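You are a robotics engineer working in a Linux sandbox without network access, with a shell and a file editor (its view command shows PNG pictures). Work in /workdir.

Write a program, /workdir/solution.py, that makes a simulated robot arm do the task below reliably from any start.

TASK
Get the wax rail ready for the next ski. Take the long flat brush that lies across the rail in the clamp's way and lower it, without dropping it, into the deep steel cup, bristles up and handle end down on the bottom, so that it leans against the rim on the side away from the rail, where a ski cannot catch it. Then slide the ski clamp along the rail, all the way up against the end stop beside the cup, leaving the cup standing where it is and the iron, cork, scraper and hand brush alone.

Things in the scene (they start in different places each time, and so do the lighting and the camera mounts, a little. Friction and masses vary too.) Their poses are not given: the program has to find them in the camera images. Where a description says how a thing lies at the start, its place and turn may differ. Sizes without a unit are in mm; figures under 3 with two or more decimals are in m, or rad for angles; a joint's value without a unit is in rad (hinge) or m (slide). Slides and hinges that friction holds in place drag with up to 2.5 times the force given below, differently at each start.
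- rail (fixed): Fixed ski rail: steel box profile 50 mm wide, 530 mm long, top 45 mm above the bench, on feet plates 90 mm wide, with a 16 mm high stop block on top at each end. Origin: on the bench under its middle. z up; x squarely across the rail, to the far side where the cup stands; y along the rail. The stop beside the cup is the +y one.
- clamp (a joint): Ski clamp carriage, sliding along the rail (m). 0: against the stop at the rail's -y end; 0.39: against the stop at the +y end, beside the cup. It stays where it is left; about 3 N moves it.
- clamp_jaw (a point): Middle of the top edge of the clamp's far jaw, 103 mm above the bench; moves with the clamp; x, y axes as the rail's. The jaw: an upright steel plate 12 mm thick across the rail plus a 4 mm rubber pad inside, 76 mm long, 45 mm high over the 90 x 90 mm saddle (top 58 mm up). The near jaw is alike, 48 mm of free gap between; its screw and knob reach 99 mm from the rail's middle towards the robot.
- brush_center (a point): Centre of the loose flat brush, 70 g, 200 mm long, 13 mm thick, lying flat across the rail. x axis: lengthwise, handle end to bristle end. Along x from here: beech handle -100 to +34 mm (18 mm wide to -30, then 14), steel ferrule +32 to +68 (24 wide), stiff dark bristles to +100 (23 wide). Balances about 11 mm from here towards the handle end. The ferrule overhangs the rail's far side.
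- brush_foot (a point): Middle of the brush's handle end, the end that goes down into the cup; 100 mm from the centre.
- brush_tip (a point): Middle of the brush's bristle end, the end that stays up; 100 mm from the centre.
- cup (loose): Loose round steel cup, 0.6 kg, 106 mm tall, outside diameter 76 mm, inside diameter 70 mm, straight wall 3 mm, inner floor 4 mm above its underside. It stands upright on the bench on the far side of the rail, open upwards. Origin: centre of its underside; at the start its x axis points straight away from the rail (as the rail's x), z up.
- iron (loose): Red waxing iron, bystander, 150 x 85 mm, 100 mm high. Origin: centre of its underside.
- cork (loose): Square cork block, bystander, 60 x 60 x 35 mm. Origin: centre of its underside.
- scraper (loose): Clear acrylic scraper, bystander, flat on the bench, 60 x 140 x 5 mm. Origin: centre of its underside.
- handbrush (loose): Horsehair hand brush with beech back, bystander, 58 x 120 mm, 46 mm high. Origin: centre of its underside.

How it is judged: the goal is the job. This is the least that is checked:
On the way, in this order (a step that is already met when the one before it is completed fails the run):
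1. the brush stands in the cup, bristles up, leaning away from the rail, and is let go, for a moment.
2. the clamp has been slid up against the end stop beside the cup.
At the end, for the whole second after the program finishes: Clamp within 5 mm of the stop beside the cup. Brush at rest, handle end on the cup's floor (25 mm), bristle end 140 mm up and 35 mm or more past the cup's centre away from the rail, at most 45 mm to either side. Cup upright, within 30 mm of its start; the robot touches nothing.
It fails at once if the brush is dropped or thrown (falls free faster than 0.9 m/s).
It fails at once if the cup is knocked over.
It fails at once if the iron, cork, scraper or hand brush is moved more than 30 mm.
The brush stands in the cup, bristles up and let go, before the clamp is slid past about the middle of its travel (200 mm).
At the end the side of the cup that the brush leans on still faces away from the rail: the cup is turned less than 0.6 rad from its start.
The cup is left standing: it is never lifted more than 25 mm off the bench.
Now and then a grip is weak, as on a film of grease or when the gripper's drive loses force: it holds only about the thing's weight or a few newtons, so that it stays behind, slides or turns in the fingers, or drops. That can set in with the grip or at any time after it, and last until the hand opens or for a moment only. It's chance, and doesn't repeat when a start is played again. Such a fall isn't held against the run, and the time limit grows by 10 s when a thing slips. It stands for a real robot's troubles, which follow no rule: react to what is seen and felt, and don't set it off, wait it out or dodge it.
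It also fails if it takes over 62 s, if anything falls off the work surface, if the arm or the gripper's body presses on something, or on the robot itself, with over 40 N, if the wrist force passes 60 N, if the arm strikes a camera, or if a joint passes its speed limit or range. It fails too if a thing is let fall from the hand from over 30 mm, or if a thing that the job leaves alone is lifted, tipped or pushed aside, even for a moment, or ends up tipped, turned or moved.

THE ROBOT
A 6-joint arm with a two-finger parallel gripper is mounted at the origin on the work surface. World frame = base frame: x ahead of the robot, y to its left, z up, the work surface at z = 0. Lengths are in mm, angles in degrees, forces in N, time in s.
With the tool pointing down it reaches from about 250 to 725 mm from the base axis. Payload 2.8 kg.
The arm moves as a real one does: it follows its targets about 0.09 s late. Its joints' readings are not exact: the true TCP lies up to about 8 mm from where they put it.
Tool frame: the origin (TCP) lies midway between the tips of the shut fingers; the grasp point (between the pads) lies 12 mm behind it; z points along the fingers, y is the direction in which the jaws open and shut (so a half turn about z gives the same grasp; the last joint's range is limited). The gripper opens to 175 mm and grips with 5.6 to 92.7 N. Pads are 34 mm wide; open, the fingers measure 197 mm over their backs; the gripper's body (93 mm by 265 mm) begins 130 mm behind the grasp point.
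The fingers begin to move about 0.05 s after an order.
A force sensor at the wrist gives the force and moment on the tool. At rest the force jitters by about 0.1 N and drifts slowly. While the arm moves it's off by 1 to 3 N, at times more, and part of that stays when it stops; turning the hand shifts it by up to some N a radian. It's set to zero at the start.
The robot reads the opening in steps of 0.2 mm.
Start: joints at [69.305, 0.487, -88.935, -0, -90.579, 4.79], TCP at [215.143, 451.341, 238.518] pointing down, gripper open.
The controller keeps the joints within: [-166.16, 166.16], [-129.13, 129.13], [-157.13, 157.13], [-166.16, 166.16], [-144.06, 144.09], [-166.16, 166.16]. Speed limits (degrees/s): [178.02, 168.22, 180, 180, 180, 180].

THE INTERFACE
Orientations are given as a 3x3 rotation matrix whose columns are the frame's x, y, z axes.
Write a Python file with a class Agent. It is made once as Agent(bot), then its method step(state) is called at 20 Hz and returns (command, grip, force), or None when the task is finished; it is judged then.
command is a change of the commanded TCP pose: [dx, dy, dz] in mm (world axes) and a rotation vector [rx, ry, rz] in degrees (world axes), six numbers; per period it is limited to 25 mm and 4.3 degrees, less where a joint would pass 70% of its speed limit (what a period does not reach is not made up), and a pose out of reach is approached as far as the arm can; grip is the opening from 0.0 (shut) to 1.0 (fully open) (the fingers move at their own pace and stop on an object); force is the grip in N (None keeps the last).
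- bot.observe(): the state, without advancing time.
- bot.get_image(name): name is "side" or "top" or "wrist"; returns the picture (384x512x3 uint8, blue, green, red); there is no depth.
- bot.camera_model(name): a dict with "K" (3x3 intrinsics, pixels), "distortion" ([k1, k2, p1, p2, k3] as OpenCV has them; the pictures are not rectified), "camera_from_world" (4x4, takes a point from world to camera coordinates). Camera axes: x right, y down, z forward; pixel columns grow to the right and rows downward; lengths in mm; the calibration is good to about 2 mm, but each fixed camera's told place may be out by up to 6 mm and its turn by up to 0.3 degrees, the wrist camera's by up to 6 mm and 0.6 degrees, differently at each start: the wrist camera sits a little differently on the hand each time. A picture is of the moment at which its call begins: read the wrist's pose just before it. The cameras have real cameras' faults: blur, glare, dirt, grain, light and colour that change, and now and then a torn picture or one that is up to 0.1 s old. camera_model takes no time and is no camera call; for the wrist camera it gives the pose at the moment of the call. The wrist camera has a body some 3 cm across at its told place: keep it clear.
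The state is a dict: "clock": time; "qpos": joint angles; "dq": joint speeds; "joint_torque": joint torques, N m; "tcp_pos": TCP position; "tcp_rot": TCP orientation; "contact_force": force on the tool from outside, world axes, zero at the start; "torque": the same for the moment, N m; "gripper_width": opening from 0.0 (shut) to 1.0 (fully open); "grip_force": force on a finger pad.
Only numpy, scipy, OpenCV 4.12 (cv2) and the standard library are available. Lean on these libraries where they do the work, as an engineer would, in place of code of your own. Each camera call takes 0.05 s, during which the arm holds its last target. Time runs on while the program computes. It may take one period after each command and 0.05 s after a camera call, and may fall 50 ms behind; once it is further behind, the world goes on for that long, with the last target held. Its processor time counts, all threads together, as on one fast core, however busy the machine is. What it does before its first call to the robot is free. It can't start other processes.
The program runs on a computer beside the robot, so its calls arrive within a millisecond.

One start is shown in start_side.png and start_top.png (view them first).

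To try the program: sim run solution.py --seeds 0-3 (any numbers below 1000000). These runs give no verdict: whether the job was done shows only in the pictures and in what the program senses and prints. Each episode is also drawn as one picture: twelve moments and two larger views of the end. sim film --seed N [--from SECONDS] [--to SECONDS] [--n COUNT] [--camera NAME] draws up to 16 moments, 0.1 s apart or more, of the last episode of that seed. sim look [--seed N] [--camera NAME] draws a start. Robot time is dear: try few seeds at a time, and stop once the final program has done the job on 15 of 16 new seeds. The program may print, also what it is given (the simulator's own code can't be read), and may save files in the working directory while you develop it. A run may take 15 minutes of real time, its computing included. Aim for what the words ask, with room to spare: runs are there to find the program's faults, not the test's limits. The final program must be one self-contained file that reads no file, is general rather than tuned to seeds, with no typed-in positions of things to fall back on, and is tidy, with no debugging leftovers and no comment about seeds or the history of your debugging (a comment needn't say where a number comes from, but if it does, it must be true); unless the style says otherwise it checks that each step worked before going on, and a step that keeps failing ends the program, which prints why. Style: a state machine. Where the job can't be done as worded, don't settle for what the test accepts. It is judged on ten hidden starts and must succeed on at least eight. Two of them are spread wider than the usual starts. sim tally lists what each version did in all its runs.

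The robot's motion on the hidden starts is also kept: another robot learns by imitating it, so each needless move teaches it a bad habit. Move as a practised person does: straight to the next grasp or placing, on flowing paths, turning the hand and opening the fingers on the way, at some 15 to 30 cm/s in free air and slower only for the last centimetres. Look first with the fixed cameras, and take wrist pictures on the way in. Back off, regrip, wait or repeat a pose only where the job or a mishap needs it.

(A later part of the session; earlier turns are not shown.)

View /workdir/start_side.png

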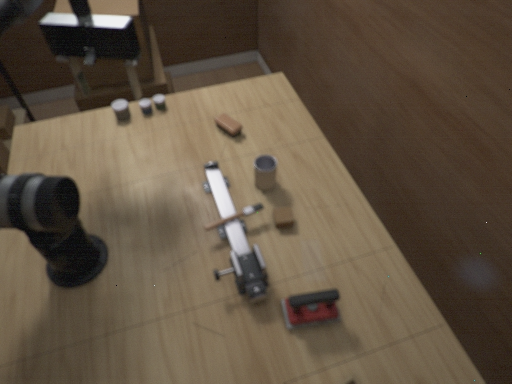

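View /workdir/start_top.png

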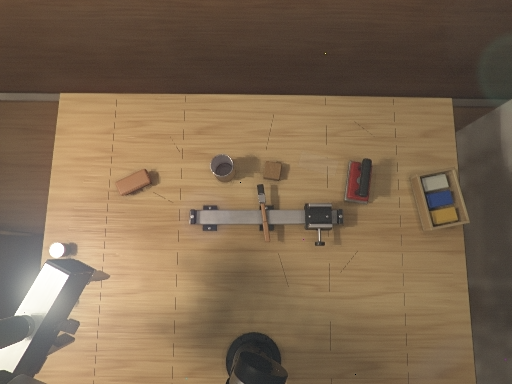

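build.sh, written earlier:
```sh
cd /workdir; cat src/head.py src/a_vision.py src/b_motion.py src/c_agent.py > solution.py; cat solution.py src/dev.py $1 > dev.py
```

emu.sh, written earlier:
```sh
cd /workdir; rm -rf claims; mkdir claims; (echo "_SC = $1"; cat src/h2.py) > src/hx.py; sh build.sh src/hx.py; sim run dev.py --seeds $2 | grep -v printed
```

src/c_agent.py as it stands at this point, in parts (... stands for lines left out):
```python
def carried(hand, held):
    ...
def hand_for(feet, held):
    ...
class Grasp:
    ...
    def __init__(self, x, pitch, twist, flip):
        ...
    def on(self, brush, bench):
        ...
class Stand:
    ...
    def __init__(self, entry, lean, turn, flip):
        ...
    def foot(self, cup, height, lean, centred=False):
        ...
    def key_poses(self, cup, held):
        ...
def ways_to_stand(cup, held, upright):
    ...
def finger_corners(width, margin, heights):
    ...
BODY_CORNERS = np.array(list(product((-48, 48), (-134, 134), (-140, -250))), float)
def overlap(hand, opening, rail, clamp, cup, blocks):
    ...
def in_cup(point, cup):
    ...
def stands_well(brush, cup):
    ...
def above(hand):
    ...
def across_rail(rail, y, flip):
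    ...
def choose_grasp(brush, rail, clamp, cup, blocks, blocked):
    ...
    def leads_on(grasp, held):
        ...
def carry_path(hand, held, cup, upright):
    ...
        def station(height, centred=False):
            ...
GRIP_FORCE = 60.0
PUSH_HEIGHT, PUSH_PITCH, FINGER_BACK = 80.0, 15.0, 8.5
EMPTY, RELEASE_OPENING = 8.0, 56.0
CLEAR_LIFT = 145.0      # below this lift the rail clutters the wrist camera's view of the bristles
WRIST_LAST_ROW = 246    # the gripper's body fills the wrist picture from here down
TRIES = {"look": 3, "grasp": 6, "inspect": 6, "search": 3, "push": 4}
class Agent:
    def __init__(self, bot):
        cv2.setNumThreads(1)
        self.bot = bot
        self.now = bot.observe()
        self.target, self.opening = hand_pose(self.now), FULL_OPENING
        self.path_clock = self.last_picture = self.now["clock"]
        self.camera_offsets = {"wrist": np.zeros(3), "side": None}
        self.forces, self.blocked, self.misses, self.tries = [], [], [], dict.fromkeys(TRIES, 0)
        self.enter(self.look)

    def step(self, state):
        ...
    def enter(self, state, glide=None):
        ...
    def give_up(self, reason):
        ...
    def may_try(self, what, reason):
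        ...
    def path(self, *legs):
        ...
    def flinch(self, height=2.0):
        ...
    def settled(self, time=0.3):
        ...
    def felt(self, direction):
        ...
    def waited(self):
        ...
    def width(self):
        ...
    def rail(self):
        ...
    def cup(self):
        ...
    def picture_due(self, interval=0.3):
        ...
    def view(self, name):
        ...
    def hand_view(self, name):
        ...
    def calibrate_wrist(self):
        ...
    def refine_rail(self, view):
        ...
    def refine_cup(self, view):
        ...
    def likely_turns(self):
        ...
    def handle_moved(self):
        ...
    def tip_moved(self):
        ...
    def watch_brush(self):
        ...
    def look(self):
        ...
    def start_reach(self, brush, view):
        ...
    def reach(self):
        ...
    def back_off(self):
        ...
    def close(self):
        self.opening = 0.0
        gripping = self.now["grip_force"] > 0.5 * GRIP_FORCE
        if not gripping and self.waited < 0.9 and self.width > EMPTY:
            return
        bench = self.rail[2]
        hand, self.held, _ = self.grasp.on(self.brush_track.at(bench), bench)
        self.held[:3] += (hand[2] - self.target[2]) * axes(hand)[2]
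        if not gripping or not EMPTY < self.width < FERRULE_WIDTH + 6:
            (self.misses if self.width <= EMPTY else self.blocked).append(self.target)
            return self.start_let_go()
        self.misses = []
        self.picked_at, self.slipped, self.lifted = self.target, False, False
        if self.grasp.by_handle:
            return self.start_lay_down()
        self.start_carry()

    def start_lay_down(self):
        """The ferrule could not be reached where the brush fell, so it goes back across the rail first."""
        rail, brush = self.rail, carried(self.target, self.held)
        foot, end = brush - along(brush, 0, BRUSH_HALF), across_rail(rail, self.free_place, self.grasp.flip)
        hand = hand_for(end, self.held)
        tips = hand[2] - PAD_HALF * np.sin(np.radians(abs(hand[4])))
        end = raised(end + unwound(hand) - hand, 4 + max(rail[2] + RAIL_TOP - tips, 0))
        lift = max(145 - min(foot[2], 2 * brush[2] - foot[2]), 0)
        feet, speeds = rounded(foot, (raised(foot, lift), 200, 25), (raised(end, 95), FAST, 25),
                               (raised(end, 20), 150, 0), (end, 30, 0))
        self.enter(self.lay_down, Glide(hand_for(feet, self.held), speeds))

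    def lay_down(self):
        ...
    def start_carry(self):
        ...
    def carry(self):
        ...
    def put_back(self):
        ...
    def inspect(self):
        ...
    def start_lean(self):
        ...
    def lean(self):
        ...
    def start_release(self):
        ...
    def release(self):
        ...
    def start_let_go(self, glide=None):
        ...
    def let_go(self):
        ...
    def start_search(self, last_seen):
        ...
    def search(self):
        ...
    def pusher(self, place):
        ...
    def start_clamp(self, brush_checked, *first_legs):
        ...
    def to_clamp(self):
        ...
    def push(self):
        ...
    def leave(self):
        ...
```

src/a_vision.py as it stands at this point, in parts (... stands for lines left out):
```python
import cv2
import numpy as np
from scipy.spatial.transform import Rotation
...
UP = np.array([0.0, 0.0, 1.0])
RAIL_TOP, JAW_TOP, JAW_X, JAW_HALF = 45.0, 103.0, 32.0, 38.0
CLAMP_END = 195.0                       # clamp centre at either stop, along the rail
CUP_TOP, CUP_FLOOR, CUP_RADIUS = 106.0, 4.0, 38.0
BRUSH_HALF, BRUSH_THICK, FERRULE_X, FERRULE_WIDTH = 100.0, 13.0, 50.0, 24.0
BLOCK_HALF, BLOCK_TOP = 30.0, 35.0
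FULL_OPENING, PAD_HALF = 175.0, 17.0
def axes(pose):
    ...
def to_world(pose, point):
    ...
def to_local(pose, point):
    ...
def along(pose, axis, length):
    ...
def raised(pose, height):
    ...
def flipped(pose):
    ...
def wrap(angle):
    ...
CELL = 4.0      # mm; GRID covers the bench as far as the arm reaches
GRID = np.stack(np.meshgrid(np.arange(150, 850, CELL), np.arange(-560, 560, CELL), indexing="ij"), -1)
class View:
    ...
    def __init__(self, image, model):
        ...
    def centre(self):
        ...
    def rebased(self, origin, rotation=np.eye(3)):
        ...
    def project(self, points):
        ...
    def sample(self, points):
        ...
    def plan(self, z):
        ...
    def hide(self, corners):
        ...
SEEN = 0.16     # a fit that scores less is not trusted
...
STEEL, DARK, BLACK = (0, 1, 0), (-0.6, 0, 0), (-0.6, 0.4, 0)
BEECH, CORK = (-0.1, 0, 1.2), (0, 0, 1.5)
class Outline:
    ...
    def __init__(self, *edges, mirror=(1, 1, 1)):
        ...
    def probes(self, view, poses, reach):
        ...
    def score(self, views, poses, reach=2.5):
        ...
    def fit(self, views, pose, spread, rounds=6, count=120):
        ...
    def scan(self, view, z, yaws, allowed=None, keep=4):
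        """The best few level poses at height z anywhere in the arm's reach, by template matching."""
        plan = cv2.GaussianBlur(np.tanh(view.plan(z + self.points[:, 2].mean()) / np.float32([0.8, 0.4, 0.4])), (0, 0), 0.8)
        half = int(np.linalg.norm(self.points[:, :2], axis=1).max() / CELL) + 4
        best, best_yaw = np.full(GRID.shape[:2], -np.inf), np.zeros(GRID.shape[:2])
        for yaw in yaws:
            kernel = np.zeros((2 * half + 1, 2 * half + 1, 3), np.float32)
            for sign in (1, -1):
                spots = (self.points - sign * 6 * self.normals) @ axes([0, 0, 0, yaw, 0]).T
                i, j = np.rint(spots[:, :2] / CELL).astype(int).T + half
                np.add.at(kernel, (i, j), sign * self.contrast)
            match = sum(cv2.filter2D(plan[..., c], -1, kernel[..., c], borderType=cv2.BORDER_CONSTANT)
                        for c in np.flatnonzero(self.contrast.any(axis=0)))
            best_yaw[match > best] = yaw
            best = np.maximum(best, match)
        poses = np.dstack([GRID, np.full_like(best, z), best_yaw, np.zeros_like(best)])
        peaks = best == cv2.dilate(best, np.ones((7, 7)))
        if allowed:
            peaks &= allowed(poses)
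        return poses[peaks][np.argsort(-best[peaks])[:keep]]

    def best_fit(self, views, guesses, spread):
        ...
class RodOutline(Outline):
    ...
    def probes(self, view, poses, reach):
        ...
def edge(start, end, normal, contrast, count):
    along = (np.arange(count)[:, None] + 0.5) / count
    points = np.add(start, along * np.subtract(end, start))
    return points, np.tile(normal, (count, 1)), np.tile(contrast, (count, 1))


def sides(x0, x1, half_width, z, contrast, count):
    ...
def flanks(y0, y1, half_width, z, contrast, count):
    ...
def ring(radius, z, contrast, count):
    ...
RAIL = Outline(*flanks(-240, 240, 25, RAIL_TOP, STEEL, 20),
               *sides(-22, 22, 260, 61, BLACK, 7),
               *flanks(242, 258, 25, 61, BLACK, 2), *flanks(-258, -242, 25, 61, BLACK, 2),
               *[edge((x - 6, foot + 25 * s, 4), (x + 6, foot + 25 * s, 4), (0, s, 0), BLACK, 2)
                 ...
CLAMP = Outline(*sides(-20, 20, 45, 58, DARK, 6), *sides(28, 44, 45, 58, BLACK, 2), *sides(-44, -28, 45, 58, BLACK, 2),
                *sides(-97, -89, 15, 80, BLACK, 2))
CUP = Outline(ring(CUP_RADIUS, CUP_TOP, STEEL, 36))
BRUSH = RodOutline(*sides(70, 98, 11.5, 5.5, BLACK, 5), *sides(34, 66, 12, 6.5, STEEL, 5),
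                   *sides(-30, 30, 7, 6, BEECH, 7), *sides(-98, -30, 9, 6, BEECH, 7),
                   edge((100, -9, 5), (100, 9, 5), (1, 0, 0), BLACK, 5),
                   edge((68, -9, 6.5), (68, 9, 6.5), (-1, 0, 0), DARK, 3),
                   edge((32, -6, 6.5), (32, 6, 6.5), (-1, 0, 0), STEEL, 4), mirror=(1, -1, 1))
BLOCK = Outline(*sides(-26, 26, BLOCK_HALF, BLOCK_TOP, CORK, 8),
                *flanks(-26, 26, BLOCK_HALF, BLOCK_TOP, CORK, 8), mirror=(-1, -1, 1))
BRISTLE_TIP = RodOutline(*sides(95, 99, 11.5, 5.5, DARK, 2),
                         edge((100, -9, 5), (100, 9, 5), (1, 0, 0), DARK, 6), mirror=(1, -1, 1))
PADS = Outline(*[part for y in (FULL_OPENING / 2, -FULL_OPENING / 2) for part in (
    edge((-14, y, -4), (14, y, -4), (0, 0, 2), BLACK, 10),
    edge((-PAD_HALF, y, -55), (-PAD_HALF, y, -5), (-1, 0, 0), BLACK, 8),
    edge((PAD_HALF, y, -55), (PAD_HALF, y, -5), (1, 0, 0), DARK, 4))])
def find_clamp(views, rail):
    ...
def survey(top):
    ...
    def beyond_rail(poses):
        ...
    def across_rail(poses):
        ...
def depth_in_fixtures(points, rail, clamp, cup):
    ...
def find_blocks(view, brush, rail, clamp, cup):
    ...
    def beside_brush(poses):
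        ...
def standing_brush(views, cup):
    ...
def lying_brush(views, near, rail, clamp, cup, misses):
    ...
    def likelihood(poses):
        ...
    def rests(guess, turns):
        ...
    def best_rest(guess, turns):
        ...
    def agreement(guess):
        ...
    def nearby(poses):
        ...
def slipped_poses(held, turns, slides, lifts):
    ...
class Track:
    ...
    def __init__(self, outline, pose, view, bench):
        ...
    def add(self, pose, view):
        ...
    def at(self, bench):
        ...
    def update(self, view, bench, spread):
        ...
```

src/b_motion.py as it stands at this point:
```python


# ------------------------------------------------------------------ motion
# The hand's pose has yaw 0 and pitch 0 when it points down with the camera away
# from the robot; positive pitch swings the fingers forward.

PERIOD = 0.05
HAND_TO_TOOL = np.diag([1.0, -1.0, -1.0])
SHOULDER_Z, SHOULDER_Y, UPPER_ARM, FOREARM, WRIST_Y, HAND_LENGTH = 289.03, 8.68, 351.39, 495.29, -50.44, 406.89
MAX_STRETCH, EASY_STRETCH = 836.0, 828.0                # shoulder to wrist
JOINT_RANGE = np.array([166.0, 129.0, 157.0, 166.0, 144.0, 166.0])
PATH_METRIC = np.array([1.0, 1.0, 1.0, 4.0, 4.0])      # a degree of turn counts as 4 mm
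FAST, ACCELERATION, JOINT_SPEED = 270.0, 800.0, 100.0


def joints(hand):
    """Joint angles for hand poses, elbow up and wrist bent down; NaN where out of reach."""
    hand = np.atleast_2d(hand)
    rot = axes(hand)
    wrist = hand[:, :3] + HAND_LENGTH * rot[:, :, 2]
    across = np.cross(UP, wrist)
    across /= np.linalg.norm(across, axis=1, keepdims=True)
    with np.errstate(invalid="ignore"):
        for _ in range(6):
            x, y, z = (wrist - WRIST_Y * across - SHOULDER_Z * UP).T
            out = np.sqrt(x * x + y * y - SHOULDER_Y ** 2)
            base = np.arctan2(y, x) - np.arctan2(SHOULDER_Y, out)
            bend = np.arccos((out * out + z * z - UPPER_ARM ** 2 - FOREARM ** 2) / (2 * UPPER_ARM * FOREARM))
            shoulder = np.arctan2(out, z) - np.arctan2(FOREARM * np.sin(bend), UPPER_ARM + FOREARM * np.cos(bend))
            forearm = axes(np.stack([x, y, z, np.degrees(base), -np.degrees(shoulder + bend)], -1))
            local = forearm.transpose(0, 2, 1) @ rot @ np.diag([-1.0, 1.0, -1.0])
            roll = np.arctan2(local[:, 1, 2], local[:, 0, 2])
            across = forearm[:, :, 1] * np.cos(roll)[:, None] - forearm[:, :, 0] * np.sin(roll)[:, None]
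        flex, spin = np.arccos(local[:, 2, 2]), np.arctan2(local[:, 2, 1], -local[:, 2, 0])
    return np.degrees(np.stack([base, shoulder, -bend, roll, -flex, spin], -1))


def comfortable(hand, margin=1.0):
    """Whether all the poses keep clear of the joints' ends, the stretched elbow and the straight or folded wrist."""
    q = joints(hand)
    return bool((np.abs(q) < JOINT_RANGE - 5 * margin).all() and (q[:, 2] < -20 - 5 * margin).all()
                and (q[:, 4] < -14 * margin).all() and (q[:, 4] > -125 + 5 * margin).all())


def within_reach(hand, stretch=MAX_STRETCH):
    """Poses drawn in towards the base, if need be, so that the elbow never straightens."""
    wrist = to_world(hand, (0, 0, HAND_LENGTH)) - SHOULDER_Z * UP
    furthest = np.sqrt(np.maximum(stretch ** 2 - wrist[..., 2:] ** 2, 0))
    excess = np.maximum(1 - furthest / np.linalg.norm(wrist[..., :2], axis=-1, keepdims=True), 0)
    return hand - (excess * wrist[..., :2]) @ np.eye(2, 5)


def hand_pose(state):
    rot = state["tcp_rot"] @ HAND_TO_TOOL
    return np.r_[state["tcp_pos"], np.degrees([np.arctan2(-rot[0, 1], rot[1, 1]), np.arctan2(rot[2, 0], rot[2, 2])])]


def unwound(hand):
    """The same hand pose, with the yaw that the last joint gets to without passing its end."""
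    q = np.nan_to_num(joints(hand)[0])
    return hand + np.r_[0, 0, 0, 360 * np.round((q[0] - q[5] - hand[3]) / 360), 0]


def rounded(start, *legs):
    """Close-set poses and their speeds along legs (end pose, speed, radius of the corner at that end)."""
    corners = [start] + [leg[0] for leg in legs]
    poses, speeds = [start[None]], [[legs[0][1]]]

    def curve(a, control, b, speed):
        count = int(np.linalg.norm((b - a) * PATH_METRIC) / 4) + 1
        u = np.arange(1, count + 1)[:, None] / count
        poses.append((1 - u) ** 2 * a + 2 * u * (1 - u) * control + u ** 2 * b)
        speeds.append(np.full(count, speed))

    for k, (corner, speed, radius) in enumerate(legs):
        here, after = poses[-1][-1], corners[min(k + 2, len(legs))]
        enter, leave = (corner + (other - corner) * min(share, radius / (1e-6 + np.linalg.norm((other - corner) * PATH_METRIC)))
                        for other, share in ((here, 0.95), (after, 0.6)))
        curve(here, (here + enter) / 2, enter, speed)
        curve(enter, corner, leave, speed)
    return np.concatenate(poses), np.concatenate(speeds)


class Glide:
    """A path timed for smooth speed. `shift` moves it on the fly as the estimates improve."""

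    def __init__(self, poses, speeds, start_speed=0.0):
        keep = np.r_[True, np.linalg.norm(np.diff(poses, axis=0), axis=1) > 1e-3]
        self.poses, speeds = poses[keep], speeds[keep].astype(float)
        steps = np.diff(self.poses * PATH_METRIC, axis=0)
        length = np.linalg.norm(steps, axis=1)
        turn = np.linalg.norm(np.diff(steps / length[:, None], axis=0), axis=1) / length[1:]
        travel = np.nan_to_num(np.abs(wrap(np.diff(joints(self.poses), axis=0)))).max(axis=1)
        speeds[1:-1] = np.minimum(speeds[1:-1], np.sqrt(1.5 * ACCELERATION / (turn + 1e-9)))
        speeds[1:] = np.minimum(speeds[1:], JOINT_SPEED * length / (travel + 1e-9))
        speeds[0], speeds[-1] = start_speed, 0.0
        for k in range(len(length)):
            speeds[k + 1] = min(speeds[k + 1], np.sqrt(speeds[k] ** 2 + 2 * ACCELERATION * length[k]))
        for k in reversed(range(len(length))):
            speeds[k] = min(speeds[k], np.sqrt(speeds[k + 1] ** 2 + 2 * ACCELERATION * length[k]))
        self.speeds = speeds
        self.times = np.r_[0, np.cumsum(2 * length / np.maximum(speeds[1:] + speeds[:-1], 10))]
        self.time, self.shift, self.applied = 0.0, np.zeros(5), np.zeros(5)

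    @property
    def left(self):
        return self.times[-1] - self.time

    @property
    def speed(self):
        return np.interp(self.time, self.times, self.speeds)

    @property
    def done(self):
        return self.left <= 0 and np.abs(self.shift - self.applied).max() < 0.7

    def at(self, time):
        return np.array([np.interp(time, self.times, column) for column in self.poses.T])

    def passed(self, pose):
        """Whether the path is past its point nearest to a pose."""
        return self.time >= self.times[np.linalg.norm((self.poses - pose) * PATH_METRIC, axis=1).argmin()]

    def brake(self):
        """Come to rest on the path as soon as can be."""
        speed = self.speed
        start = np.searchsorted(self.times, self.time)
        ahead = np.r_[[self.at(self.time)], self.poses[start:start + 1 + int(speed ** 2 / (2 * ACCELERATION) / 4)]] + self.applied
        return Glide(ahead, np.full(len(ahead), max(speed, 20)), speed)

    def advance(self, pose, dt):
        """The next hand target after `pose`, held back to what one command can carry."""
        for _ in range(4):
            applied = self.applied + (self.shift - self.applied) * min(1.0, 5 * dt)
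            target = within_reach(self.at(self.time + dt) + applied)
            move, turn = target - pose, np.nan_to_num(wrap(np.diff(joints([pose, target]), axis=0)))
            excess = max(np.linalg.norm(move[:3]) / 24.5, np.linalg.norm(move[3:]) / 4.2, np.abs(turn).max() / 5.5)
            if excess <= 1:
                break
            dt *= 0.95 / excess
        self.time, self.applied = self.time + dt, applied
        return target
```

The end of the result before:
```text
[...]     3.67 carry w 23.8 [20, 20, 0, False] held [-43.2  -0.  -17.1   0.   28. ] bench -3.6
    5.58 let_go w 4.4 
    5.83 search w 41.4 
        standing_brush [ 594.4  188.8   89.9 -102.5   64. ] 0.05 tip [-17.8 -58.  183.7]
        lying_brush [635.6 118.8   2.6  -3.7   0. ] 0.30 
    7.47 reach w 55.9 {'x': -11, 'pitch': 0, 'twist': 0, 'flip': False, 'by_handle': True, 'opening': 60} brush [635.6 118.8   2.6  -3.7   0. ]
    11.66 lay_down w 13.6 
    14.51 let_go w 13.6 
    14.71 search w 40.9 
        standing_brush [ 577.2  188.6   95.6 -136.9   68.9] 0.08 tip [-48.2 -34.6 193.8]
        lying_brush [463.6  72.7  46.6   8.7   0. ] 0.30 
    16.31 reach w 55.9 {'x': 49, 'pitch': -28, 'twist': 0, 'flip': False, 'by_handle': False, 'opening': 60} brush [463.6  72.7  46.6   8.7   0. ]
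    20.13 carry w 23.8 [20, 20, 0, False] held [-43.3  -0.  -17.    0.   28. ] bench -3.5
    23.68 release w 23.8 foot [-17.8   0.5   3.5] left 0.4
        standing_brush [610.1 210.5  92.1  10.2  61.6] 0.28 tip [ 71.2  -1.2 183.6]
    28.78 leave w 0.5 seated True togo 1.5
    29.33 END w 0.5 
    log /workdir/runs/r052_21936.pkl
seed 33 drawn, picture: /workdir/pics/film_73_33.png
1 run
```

```bash
cd /workdir && sh build.sh && head -26 solution.py && awk 'length>120{print FILENAME": "FNR": "length}' src/a_vision.py src/b_motion.py src/c_agent.py; python - <<'E'
import ast,re
s=open('/workdir/solution.py').read(); t=ast.parse(s)
names=set()
for n in ast.walk(t):
    if isinstance(n,(ast.FunctionDef,ast.ClassDef)): names.add(n.name)
    if isinstance(n,ast.Name) and isinstance(n.ctx,ast.Store): names.add(n.id)
    if isinstance(n,ast.Attribute) and isinstance(n.ctx,ast.Store): names.add(n.attr)
print([n for n in names if len(re.findall(r'\b'+n+r'\b',s))<2])
A=[c for c in t.body if isinstance(c,ast.ClassDef) and c.name=='Agent'][0]
print(sorted({n.attr for n in ast.walk(A) if isinstance(n,ast.Attribute) and isinstance(n.ctx,ast.Store) and getattr(n.value,'id','')=='self'}))
E
grep -n '#' solution.py
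```

```text
"""Stand the flat brush in the steel cup, then slide the ski clamp to the stop beside the cup.

    look -> reach -> close -> carry -> release -> to_clamp -> push -> leave

After a mishap:
    brush turned as it was lifted    carry -> put_back -> let_go -> search
    brush turned or slid later       carry -> inspect -> carry -> lean -> release
    brush lost, or wrong in the cup  ... -> let_go -> search -> reach
    its ferrule cannot be reached    reach -> close -> lay_down -> let_go -> search
    a finger lands on something      reach -> back_off -> search
    clamp not at the stop            push -> search -> to_clamp

The ferrule is gripped with the hand tilted back towards the robot, so that standing the
brush up leaves the wrist well short of its straight, singular pose.
"""
from copy import copy, deepcopy
from itertools import product

import cv2
import numpy as np
from scipy.spatial.transform import Rotation

# ---------------------------------------------------------------- geometry
# A pose is [x, y, z, yaw, pitch] in mm and degrees; pitch raises the x axis.

UP = np.array([0.0, 0.0, 1.0])
src/a_vision.py: 148: 124
src/b_motion.py: 77: 128
src/b_motion.py: 128: 130
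['Agent']
['behind', 'blocked', 'bot', 'brush_checked', 'brush_track', 'camera_offsets', 'clamp', 'cup_aim', 'cup_track', 'doubts', 'entered', 'forces', 'free_force', 'free_place', 'glide', 'grasp', 'grasp_aim', 'held', 'hover', 'last_picture', 'last_seen', 'lifted', 'misses', 'now', 'opening', 'path_clock', 'picked_at', 'picture_next', 'rail_sightings', 'seated', 'slipped', 'state', 'target', 'tip_lost', 'tip_slide', 'tries', 'way']
23:# ---------------------------------------------------------------- geometry
24:# A pose is [x, y, z, yaw, pitch] in mm and degrees; pitch raises the x axis.
28:CLAMP_END = 195.0                       # clamp centre at either stop, along the rail
69:# ------------------------------------------------------------------ vision
71:CELL = 4.0      # mm; GRID covers the bench as far as the arm reaches
122:SEEN = 0.16     # a fit that scores less is not trusted
124:# Contrast from outside to inside an edge, as weights on the three channels.
397:# ------------------------------------------------------------------ motion
398:# The hand's pose has yaw 0 and pitch 0 when it points down with the camera away
399:# from the robot; positive pitch swings the fingers forward.
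404:MAX_STRETCH, EASY_STRETCH = 836.0, 828.0                # shoulder to wrist
406:PATH_METRIC = np.array([1.0, 1.0, 1.0, 4.0, 4.0])      # a degree of turn counts as 4 mm
539:# ---------------------------------------------------------------- planning
613:    # A block is an uncertain sighting, so it never rules a grasp out on its own.
701:# ----------------------------------------------------------- state machine
706:CLEAR_LIFT = 145.0      # below this lift the rail clutters the wrist camera's view of the bristles
707:WRIST_LAST_ROW = 246    # the gripper's body fills the wrist picture from here down
728:        # A picture holds the arm for a period; half of that is made up before it and half after.
737:    # -- helpers
792:    # -- seeing
878:    # -- the brush
971:            # A hand that is tilted back cannot reach high enough; straighten it on the way up.
992:            self.picture_next = False       # the floor pushes a weakly held brush up; that is no new slip
1097:    # -- the clamp
```

```bash
cd /workdir && python - <<'E'
def rep(f,a,b):
    s=open(f).read(); assert s.count(a)==1,(a,s.count(a)); open(f,'w').write(s.replace(a,b))
c='src/c_agent.py'; v='src/a_vision.py'; m='src/b_motion.py'
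rep(c,'''        if not gripping or not EMPTY < self.width < FERRULE_WIDTH + 6:
            (self.misses if self.width <= EMPTY else self.blocked).append(self.target)
            return self.start_let_go()
        self.misses = []
''','''        if not EMPTY < self.width < FERRULE_WIDTH + 6:
            (self.misses if self.width <= EMPTY else self.blocked).append(self.target)
            return self.start_let_go()
        if not gripping:
            self.opening = self.width + 12
            return self.enter(self.regrip)
        self.misses = []
''')
rep(c,'''    def start_lay_down(self):''','''    def regrip(self):
        """The brush is between the pads but the grip feels weak: open a little and shut again."""
        if (self.width > self.opening - 3 or self.waited > 1) and self.may_try("grasp", "the grip stays weak"):
            self.opening = 0.0
            self.enter(self.close)

    def start_lay_down(self):''')
rep('src/head.py','''    brush turned as it''','''    grip feels weak                  close -> regrip -> close
    brush turned as it''')
rep(c,'''        self.forces, self.blocked, self.misses, self.tries = [], [], [], dict.fromkeys(TRIES, 0)
''','''        self.forces, self.tries = [], dict.fromkeys(TRIES, 0)
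        self.blocked, self.misses = [], []      # hand poses where the fingers met an obstacle, or nothing
''')
rep(c,'''        hand, self.held, _ = self.grasp.on(self.brush_track.at(bench), bench)
''','''        hand, self.held, _ = self.grasp.on(self.brush_track.at(bench), bench)     # held: brush in the hand's frame
''')
rep(v,'''        plan = cv2.GaussianBlur(np.tanh(view.plan(z + self.points[:, 2].mean()) / np.float32([0.8, 0.4, 0.4])), (0, 0), 0.8)
''','''        plan = view.plan(z + self.points[:, 2].mean())
        plan = cv2.GaussianBlur(np.tanh(plan / np.float32([0.8, 0.4, 0.4])), (0, 0), 0.8)
''')
rep(v,'''    along = (np.arange(count)[:, None] + 0.5) / count
    points = np.add(start, along * np.subtract(end, start))''','''    shares = (np.arange(count)[:, None] + 0.5) / count
    points = np.add(start, shares * np.subtract(end, start))''')
rep(m,'''        enter, leave = (corner + (other - corner) * min(share, radius / (1e-6 + np.linalg.norm((other - corner) * PATH_METRIC)))
                        for other, share in ((here, 0.95), (after, 0.6)))
''','''        enter, leave = (corner + arm * min(share, radius / (1e-6 + np.linalg.norm(arm * PATH_METRIC)))
                        for arm, share in ((here - corner, 0.95), (after - corner, 0.6)))
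''')
rep(m,'''        start = np.searchsorted(self.times, self.time)
        ahead = np.r_[[self.at(self.time)], self.poses[start:start + 1 + int(speed ** 2 / (2 * ACCELERATION) / 4)]] + self.applied
''','''        start, count = np.searchsorted(self.times, self.time), 1 + int(speed ** 2 / (2 * ACCELERATION) / PATH_STEP)
        ahead = np.r_[[self.at(self.time)], self.poses[start:start + count]] + self.applied
''')
rep(m,"PATH_METRIC) / 4) + 1","PATH_METRIC) / PATH_STEP) + 1")
rep(m,"FAST, ACCELERATION","PATH_STEP = 4.0\nFAST, ACCELERATION")
rep(m,"4.0, 4.0])      # a degree","4.0, 4.0])       # a degree")
E
cat > src/h5.py <<'E'

def _post(s, st, r):
    if r is None: return r
    if s.state.__name__ == 'regrip': s._ok = True
    return r if hasattr(s, '_ok') or s.opening > 1 else (r[0], r[1], 5.6)
E
sh build.sh src/h5.py; sim run dev.py --seeds 47 | grep -v printed; sh emu.sh "[(0.05,0.7,9),(2.2,0.9,9),(0.7,1.5,0.4)]" 48-50
```

```text
seed 47: ran (15.7 s, 0.35 s of it while the program computed)
  peaks (forces smoothed over 0.04 s; joint_speed as a share of its limit): {'wrist_N': 13.98, 'joint_speed': 0.44}
    0.00 reach w 174.9 {'x': 49, 'pitch': -24, 'twist': 0, 'flip': False, 'by_handle': False, 'opening': 60} brush [530.5  41.3  51.5  -0.5   0. ]
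    4.65 regrip w 24.0 
    4.95 carry w 23.8 [20, 20, 0, False] held [-44.7  -0.  -14.2   0.   24. ] bench -2.6
    8.50 release w 23.8 foot [-17.8   0.4   5.5] left 0.5
        standing_brush [698.5 199.4  96.3  -3.9  68.6] 0.25 tip [ 61.8  -2.1 192.1]
    13.75 leave w 0.5 seated True togo -3.3
    14.30 END w 0.5 
    log /workdir/runs/r053_24508.pkl
seed 47 drawn, picture: /workdir/pics/film_74_47.png
1 run
seed 48: ran (19.86 s, 0.31 s of it while the program computed)
  peaks (forces smoothed over 0.04 s; joint_speed as a share of its limit): {'wrist_N': 19.73, 'joint_speed': 0.48}
    scenario (0.7, 1.5, 0.4)
    0.00 reach w 174.9 {'x': 49, 'pitch': -24, 'twist': 0, 'flip': False, 'by_handle': False, 'opening': 60} brush [551.4 109.9  51.5  39.8   0. ]
    3.51 carry w 23.8 [20, 20, 0, False] held [-44.6   0.  -14.2   0.   24. ] bench -4.0
          gf 1.184.66 inspect w 24.0 
    5.36 carry w 23.6 [0, 17, 20, True] held [ 33.9   0.  -49.8   0.  116.8] bench -4.0
    10.46 lean w 23.6 foot [-14.6  -5.4  -0.9] left 0.5
    11.46 release w 23.6 foot [-9.  -6.3  2.7] left -0.1
        standing_brush [625.2 286.1  94.9  47.7  67.7] 0.34 tip [ 59.9  23.9 191.5]
    17.91 leave w 0.5 seated True togo 0.3
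    18.46 END w 0.5 
    log /workdir/runs/r056_26219.pkl
seed 49: ran (16.48 s, 0.28 s of it while the program computed)
  peaks (forces smoothed over 0.04 s; joint_speed as a share of its limit): {'wrist_N': 18.9, 'joint_speed': 0.41}
    scenario (0.05, 0.7, 9)
    0.00 reach w 174.9 {'x': 49, 'pitch': -28, 'twist': 0, 'flip': False, 'by_handle': False, 'opening': 60} brush [441.1  96.3  51.5   7.8   0. ]
    3.48 carry w 23.6 [20, 20, 0, False] held [-43.2  -0.  -17.1   0.   28. ] bench -2.0
          gf 0.26      gf 0.724.33 inspect w 24.0 
          gf 0.66      gf 0.705.03 carry w 24.0 [0, 17, 0, False] held [  1.6  -0.  -54.3   0.   94.5] bench -2.0
          gf 0.698.53 lean w 24.0 foot [-15.4   0.1 -10.1] left -0.0
    9.53 release w 24.0 foot [-15.    0.8 -14.3] left -0.1
        standing_brush [597.3 222.3  91.8  -5.2  61.5] 0.38 tip [ 67.6  -0.1 181.7]
    14.53 leave w 0.5 seated True togo 1.7
    15.08 END w 0.5 
    log /workdir/runs/r054_26218.pkl
seed 50: ran (15.93 s, 0.28 s of it while the program computed)
  peaks (forces smoothed over 0.04 s; joint_speed as a share of its limit): {'wrist_N': 18.09, 'joint_speed': 0.45}
    scenario (2.2, 0.9, 9)
    0.00 reach w 174.9 {'x': 49, 'pitch': -28, 'twist': 0, 'flip': False, 'by_handle': False, 'opening': 60} brush [514.6 -28.1  51.5  20.1   0. ]
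    3.88 carry w 23.8 [20, 20, 0, False] held [-43.2  -0.  -17.2   0.   28. ] bench -3.3
          gf 1.606.93 let_go w 3.0 
    7.18 search w 40.9 
        standing_brush [680.2 106.7  90.3   1.5  62.5] 0.31 tip [ 66.6  -3.8 182.6]
    13.98 leave w 0.5 seated True togo -2.0
    14.53 END w 0.5 
    log /workdir/runs/r055_26223.pkl
seed 48 drawn, picture: /workdir/pics/film_77_48.png
seed 49 drawn, picture: /workdir/pics/film_77_49.png
seed 50 drawn, picture: /workdir/pics/film_77_50.png
3 run
```

```bash
cd /workdir && sh build.sh && md5sum solution.py && cat > ends.py <<'E'
import sys,glob,cv2,numpy as np,os
o=[]
for s in range(int(sys.argv[1]),int(sys.argv[2])+1):
    f=max(glob.glob('pics/film_*_%d.png'%s),key=os.path.getmtime); im=cv2.imread(f)
    a=np.hstack([im[675:985,:600],im[740:1050,650:1150]]); cv2.putText(a,str(s),(5,40),0,.7,(0,255,0),2); o.append(a)
cv2.imwrite('o.png',np.vstack(o))
E
sim run solution.py --seeds 1000-1003; python ends.py 1000 1003
```

View /workdir/o.png

```text
89cc3cab18e389e6babcdbb3addbcb9a  solution.py
seed 1000: ran (14.13 s, 0.28 s of it while the program computed)
  peaks (forces smoothed over 0.04 s; joint_speed as a share of its limit): {'wrist_N': 15.46, 'joint_speed': 0.42}
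seed 1001: ran (14.5 s, 0.25 s of it while the program computed)
  peaks (forces smoothed over 0.04 s; joint_speed as a share of its limit): {'wrist_N': 15.97, 'joint_speed': 0.43}
seed 1002: ran (15.46 s, 0.31 s of it while the program computed)
  peaks (forces smoothed over 0.04 s; joint_speed as a share of its limit): {'wrist_N': 16.08, 'joint_speed': 0.4}
seed 1003: ran (14.07 s, 0.28 s of it while the program computed)
  peaks (forces smoothed over 0.04 s; joint_speed as a share of its limit): {'wrist_N': 14.94, 'joint_speed': 0.41}
seed 1000 drawn, picture: /workdir/pics/film_81_1000.png
seed 1001 drawn, picture: /workdir/pics/film_81_1001.png
seed 1002 drawn, picture: /workdir/pics/film_81_1002.png
seed 1003 drawn, picture: /workdir/pics/film_81_1003.png
4 run
```

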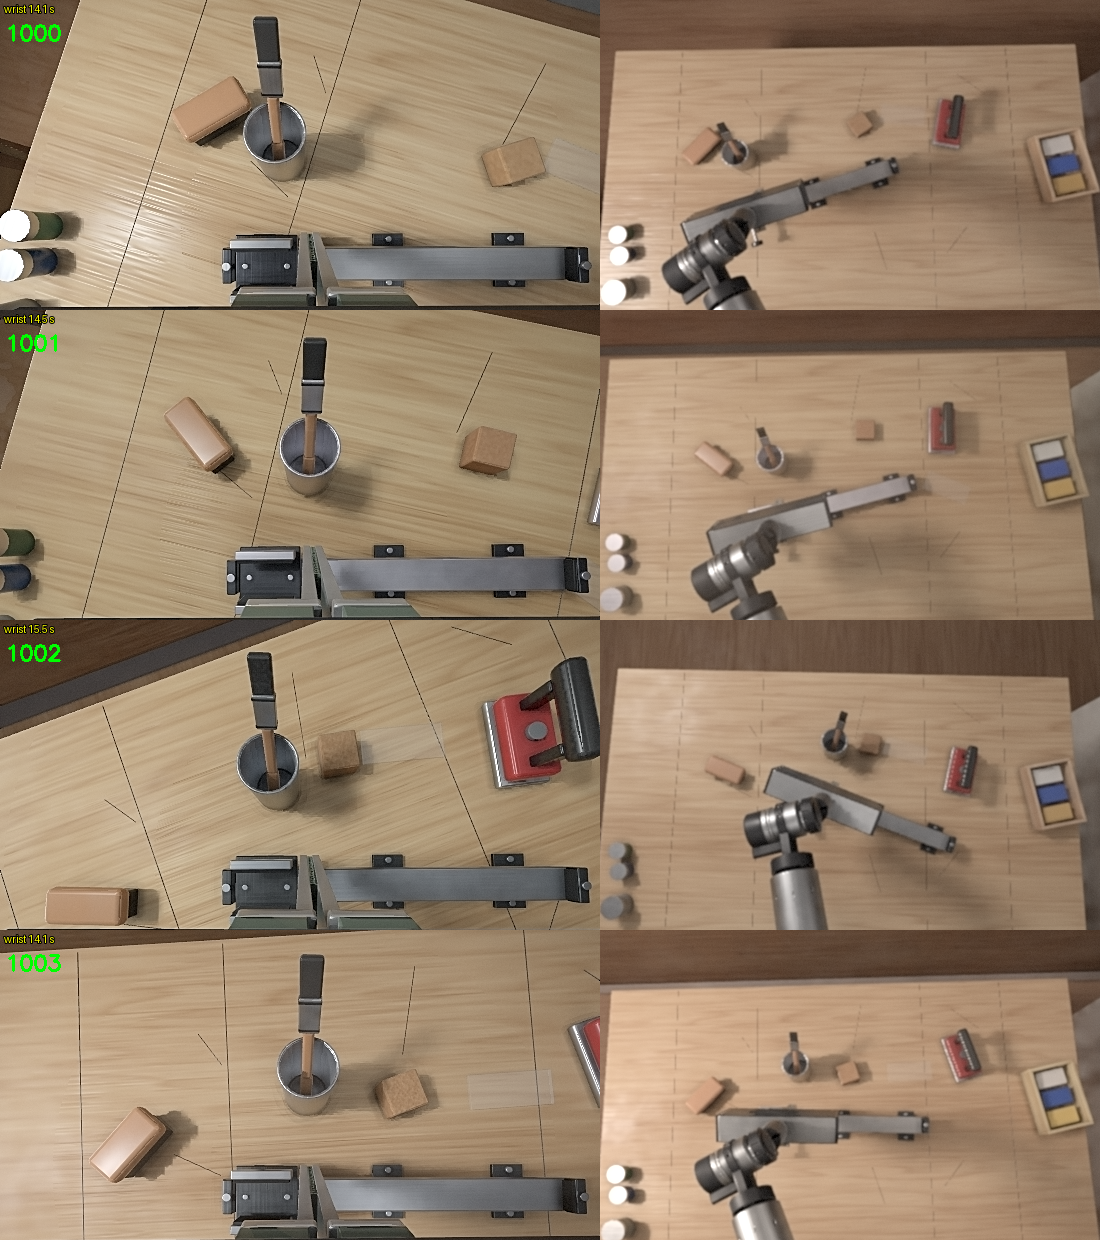

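```bash
cd /workdir && sim run solution.py --seeds 1004-1007 | grep -v drawn; python ends.py 1004 1007
```

View /workdir/o.png

```text
seed 1004: ran (14.96 s, 0.31 s of it while the program computed)
  peaks (forces smoothed over 0.04 s; joint_speed as a share of its limit): {'wrist_N': 20.48, 'joint_speed': 0.44}
seed 1005: ran (14.88 s, 0.38 s of it while the program computed)
  peaks (forces smoothed over 0.04 s; joint_speed as a share of its limit): {'wrist_N': 19.01, 'joint_speed': 0.38}
seed 1006: ran (14.76 s, 0.51 s of it while the program computed)
  peaks (forces smoothed over 0.04 s; joint_speed as a share of its limit): {'wrist_N': 18.02, 'joint_speed': 0.39}
seed 1007: ran (14.22 s, 0.28 s of it while the program computed)
  peaks (forces smoothed over 0.04 s; joint_speed as a share of its limit): {'wrist_N': 17.03, 'joint_speed': 0.45}
4 run
```

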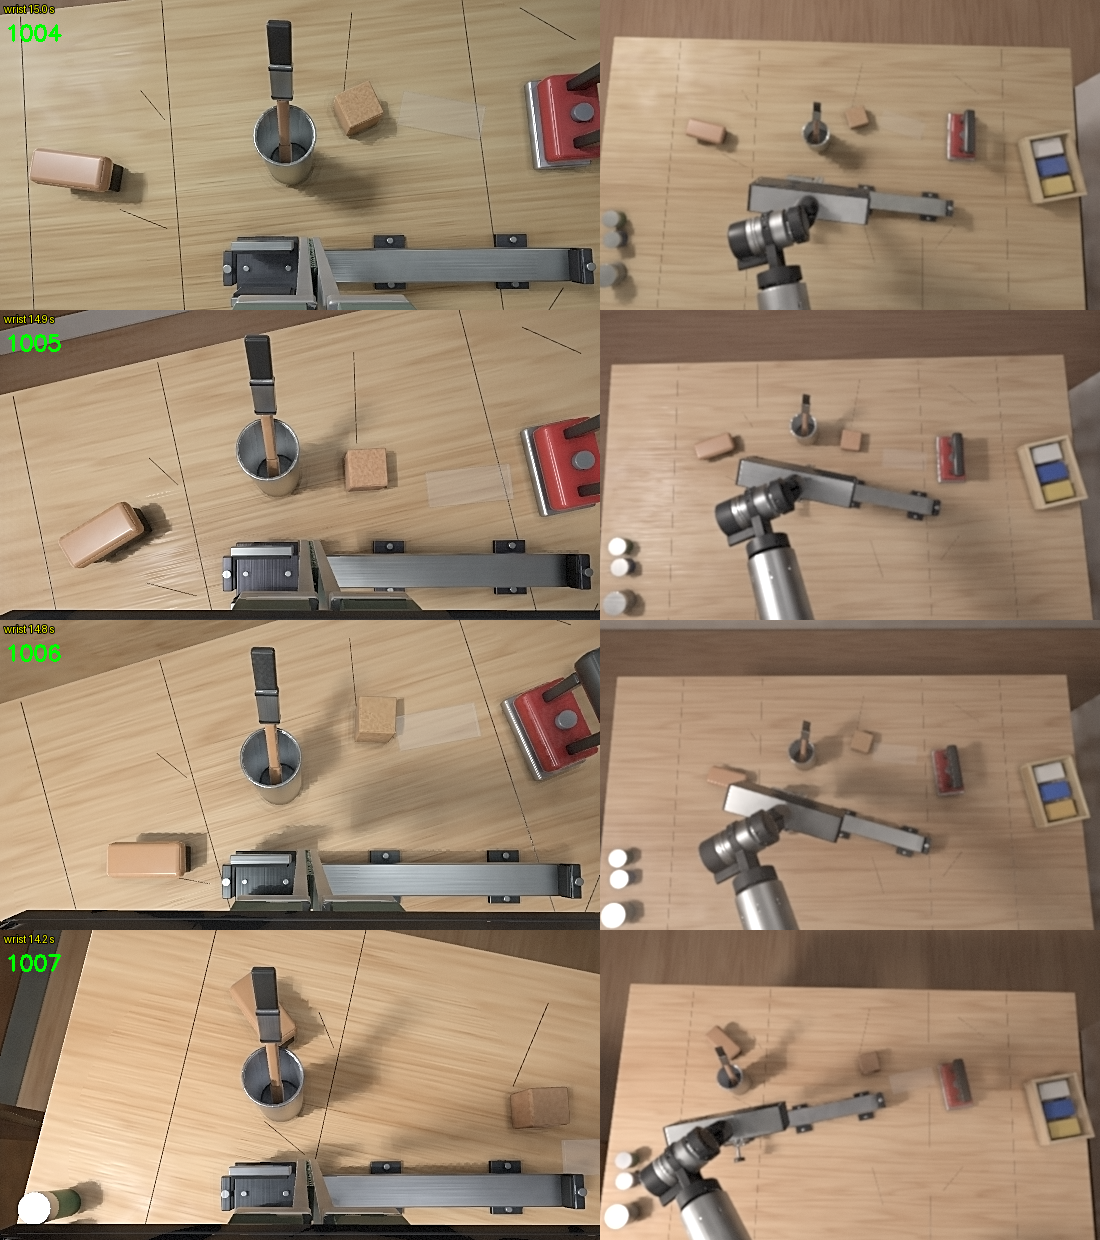

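```bash
cd /workdir && sim run solution.py --seeds 1008-1011 | grep -v drawn; python ends.py 1008 1011
```

View /workdir/o.png

```text
seed 1008: ran (14.33 s, 0.28 s of it while the program computed)
  peaks (forces smoothed over 0.04 s; joint_speed as a share of its limit): {'wrist_N': 19.85, 'joint_speed': 0.45}
seed 1009: ran (14.65 s, 0.3 s of it while the program computed)
  peaks (forces smoothed over 0.04 s; joint_speed as a share of its limit): {'wrist_N': 17.83, 'joint_speed': 0.45}
seed 1010: ran (14.57 s, 0.28 s of it while the program computed)
  peaks (forces smoothed over 0.04 s; joint_speed as a share of its limit): {'wrist_N': 11.8, 'joint_speed': 0.41}
seed 1011: ran (14.53 s, 0.28 s of it while the program computed)
  peaks (forces smoothed over 0.04 s; joint_speed as a share of its limit): {'wrist_N': 17.39, 'joint_speed': 0.42}
4 run
```

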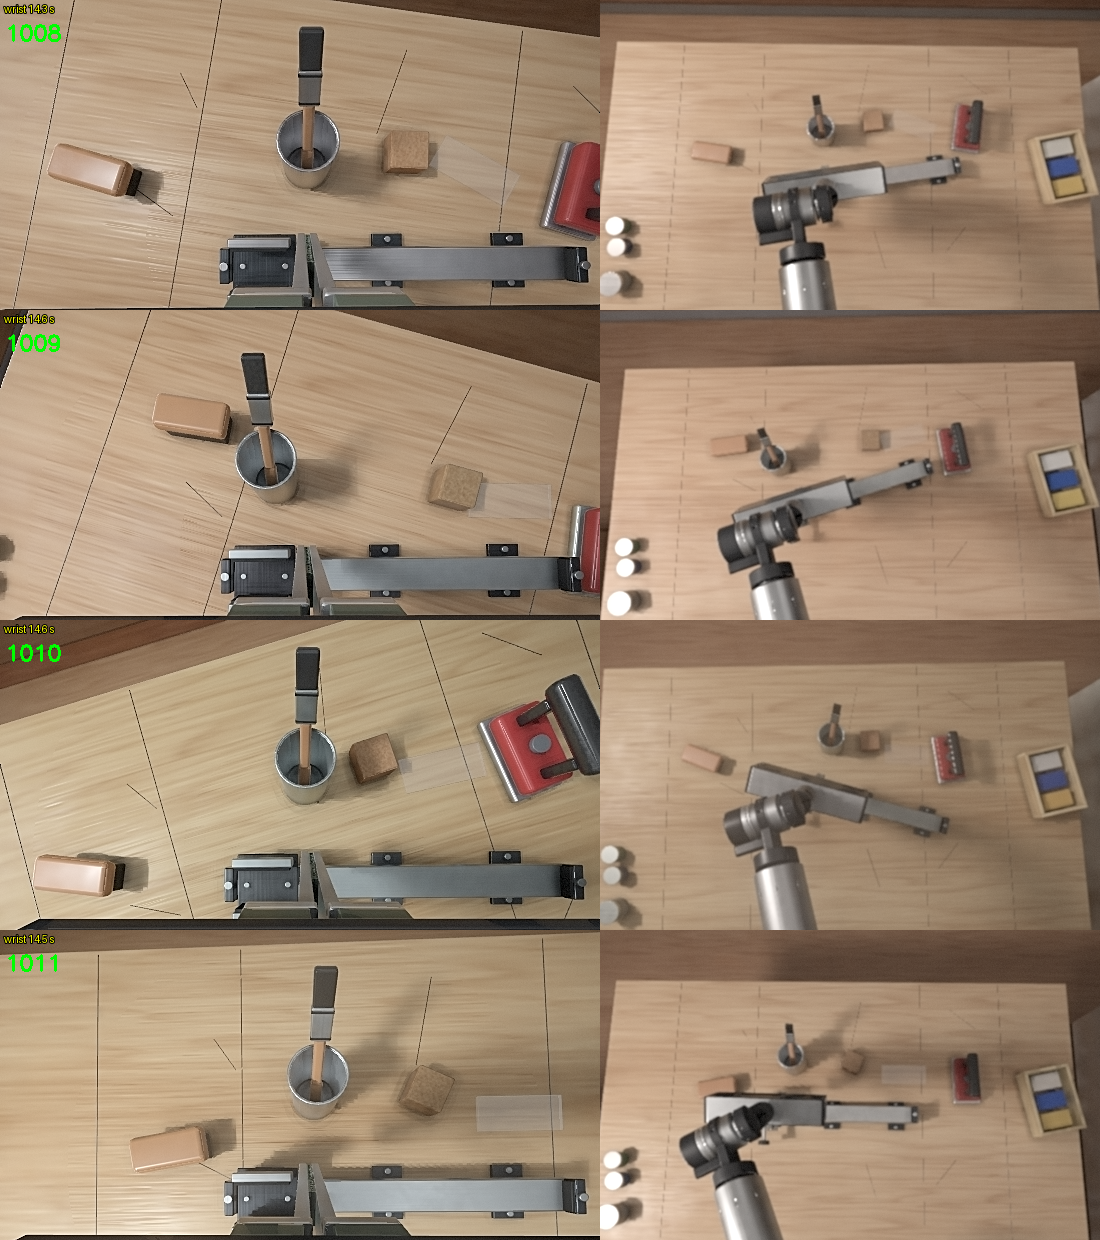

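```bash
cd /workdir && sim run solution.py --seeds 1012-1015 | grep -v drawn; python ends.py 1012 1015; sim tally | tail -16; md5sum solution.py
```

View /workdir/o.png

```text
seed 1012: ran (14.71 s, 0.31 s of it while the program computed)
  peaks (forces smoothed over 0.04 s; joint_speed as a share of its limit): {'wrist_N': 15.71, 'joint_speed': 0.46}
seed 1013: ran (14.47 s, 0.27 s of it while the program computed)
  peaks (forces smoothed over 0.04 s; joint_speed as a share of its limit): {'wrist_N': 16.26, 'joint_speed': 0.44}
seed 1014: ran (14.77 s, 0.22 s of it while the program computed)
  peaks (forces smoothed over 0.04 s; joint_speed as a share of its limit): {'wrist_N': 16.29, 'joint_speed': 0.44}
seed 1015: ran (14.53 s, 0.23 s of it while the program computed)
  peaks (forces smoothed over 0.04 s; joint_speed as a share of its limit): {'wrist_N': 17.57, 'joint_speed': 0.49}
4 run
versions 1-13: 53 runs
version 14, dev.py: 4 runs, on seeds 29-32; peak wrist force 25 N, highest fall 65 mm, largest shift of a thing to be left alone 0 mm
version 15, dev.py: 4 runs, on seeds 33-36; peak wrist force 60 N, highest fall 114 mm, largest shift of a thing to be left alone 1 mm
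version 16, dev.py: 4 runs, on seeds 40-43; peak wrist force 20 N, highest fall 1 mm, largest shift of a thing to be left alone 0 mm
version 17, dev.py: 1 runs, on seeds 33; peak wrist force 4 N, highest fall 105 mm, largest shift of a thing to be left alone 1 mm
version 18, dev.py: 1 runs, on seeds 31; peak wrist force 17 N, highest fall 81 mm, largest shift of a thing to be left alone 0 mm
version 19, dev.py: 1 runs, on seeds 29; peak wrist force 14 N, highest fall 0 mm, largest shift of a thing to be left alone 0 mm
version 20, dev.py: 1 runs, on seeds 33; peak wrist force 62 N, highest fall 103 mm, largest shift of a thing to be left alone 1 mm
version 21, dev.py: 3 runs, on seeds 44-46; peak wrist force 18 N, highest fall 117 mm, largest shift of a thing to be left alone 0 mm
version 22, dev.py: 1 runs, on seeds 33; peak wrist force 36 N, highest fall 89 mm, largest shift of a thing to be left alone 1 mm
version 23, dev.py: 1 runs, on seeds 47; peak wrist force 14 N, highest fall 0 mm, largest shift of a thing to be left alone 0 mm
version 24, dev.py: 3 runs, on seeds 48-50; peak wrist force 20 N, highest fall 57 mm, largest shift of a thing to be left alone 0 mm
version 25, solution.py as it stands: 16 runs, on seeds 1000-1015; peak wrist force 20 N, highest fall 1 mm, largest shift of a thing to be left alone 1 mm
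89cc3cab18e389e6babcdbb3addbcb9a  solution.py
```

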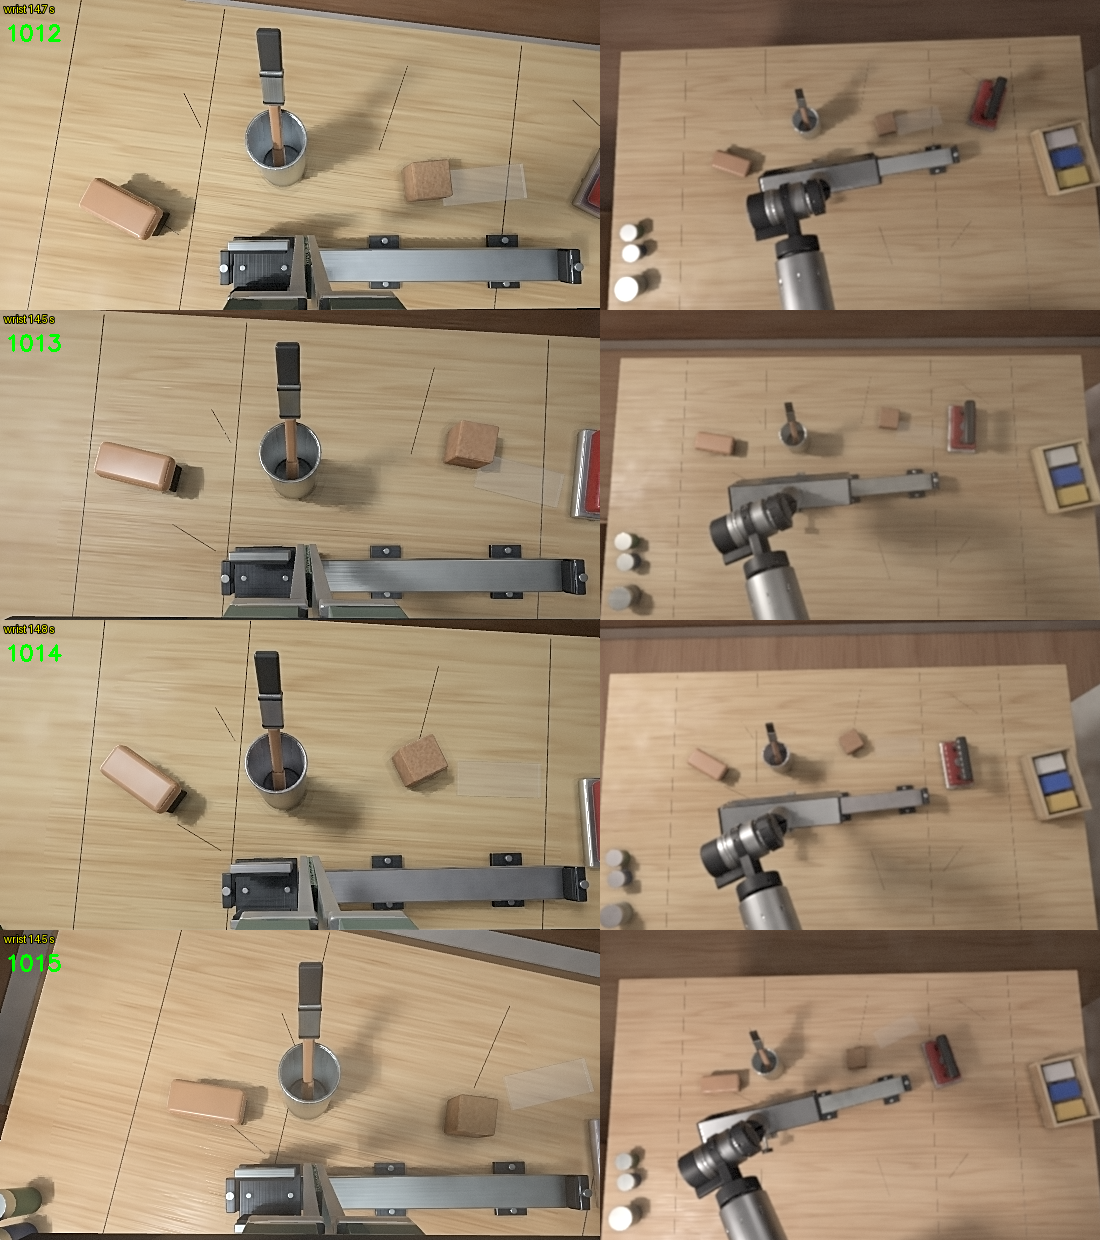

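```bash
cd /workdir && sim tally --help 2>&1 | head -20; sim film --seed 1009 --from 9.2 --to 11.4 --n 12 --camera wrist; sim look --seed 33 --camera top
```

```text
usage: sim tally [-h] [program]

positional arguments:
  program

options:
  -h, --help  show this help message and exit
picture: /workdir/pics/part_7_1009.png
picture: /workdir/pics/look_2.png
```

View /workdir/pics/part_7_1009.png

View /workdir/pics/look_2.png

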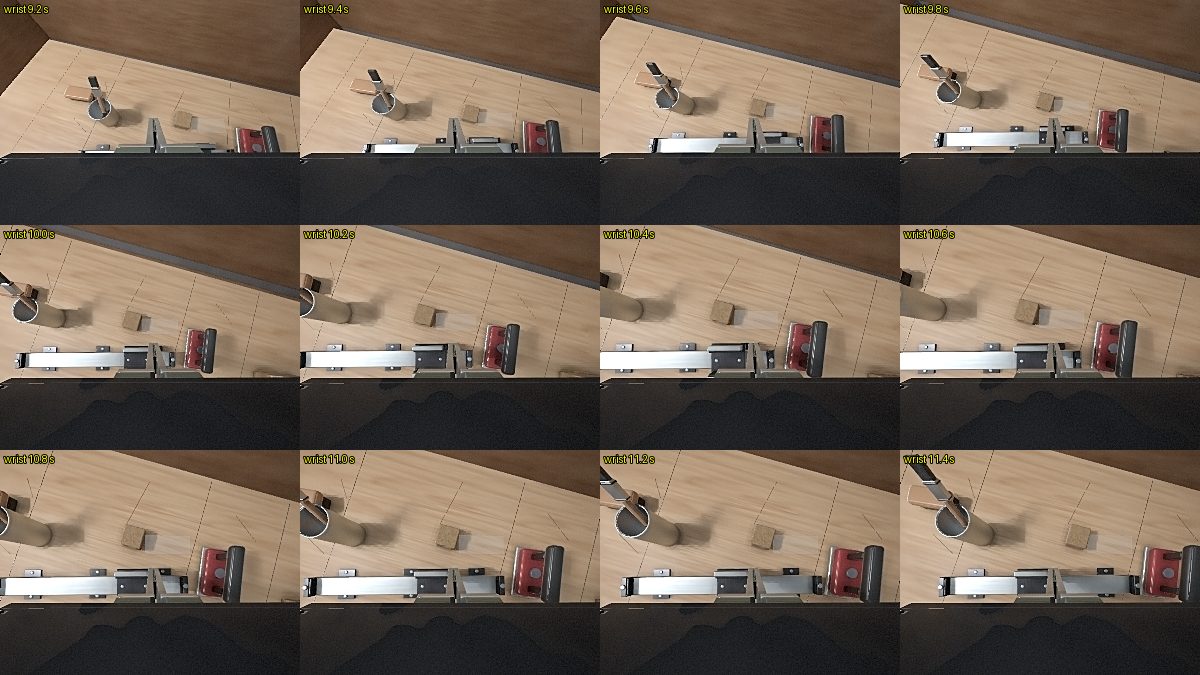

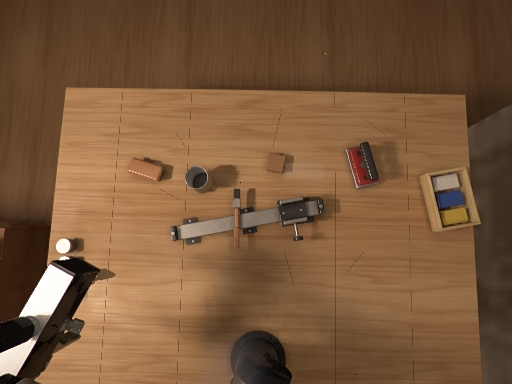

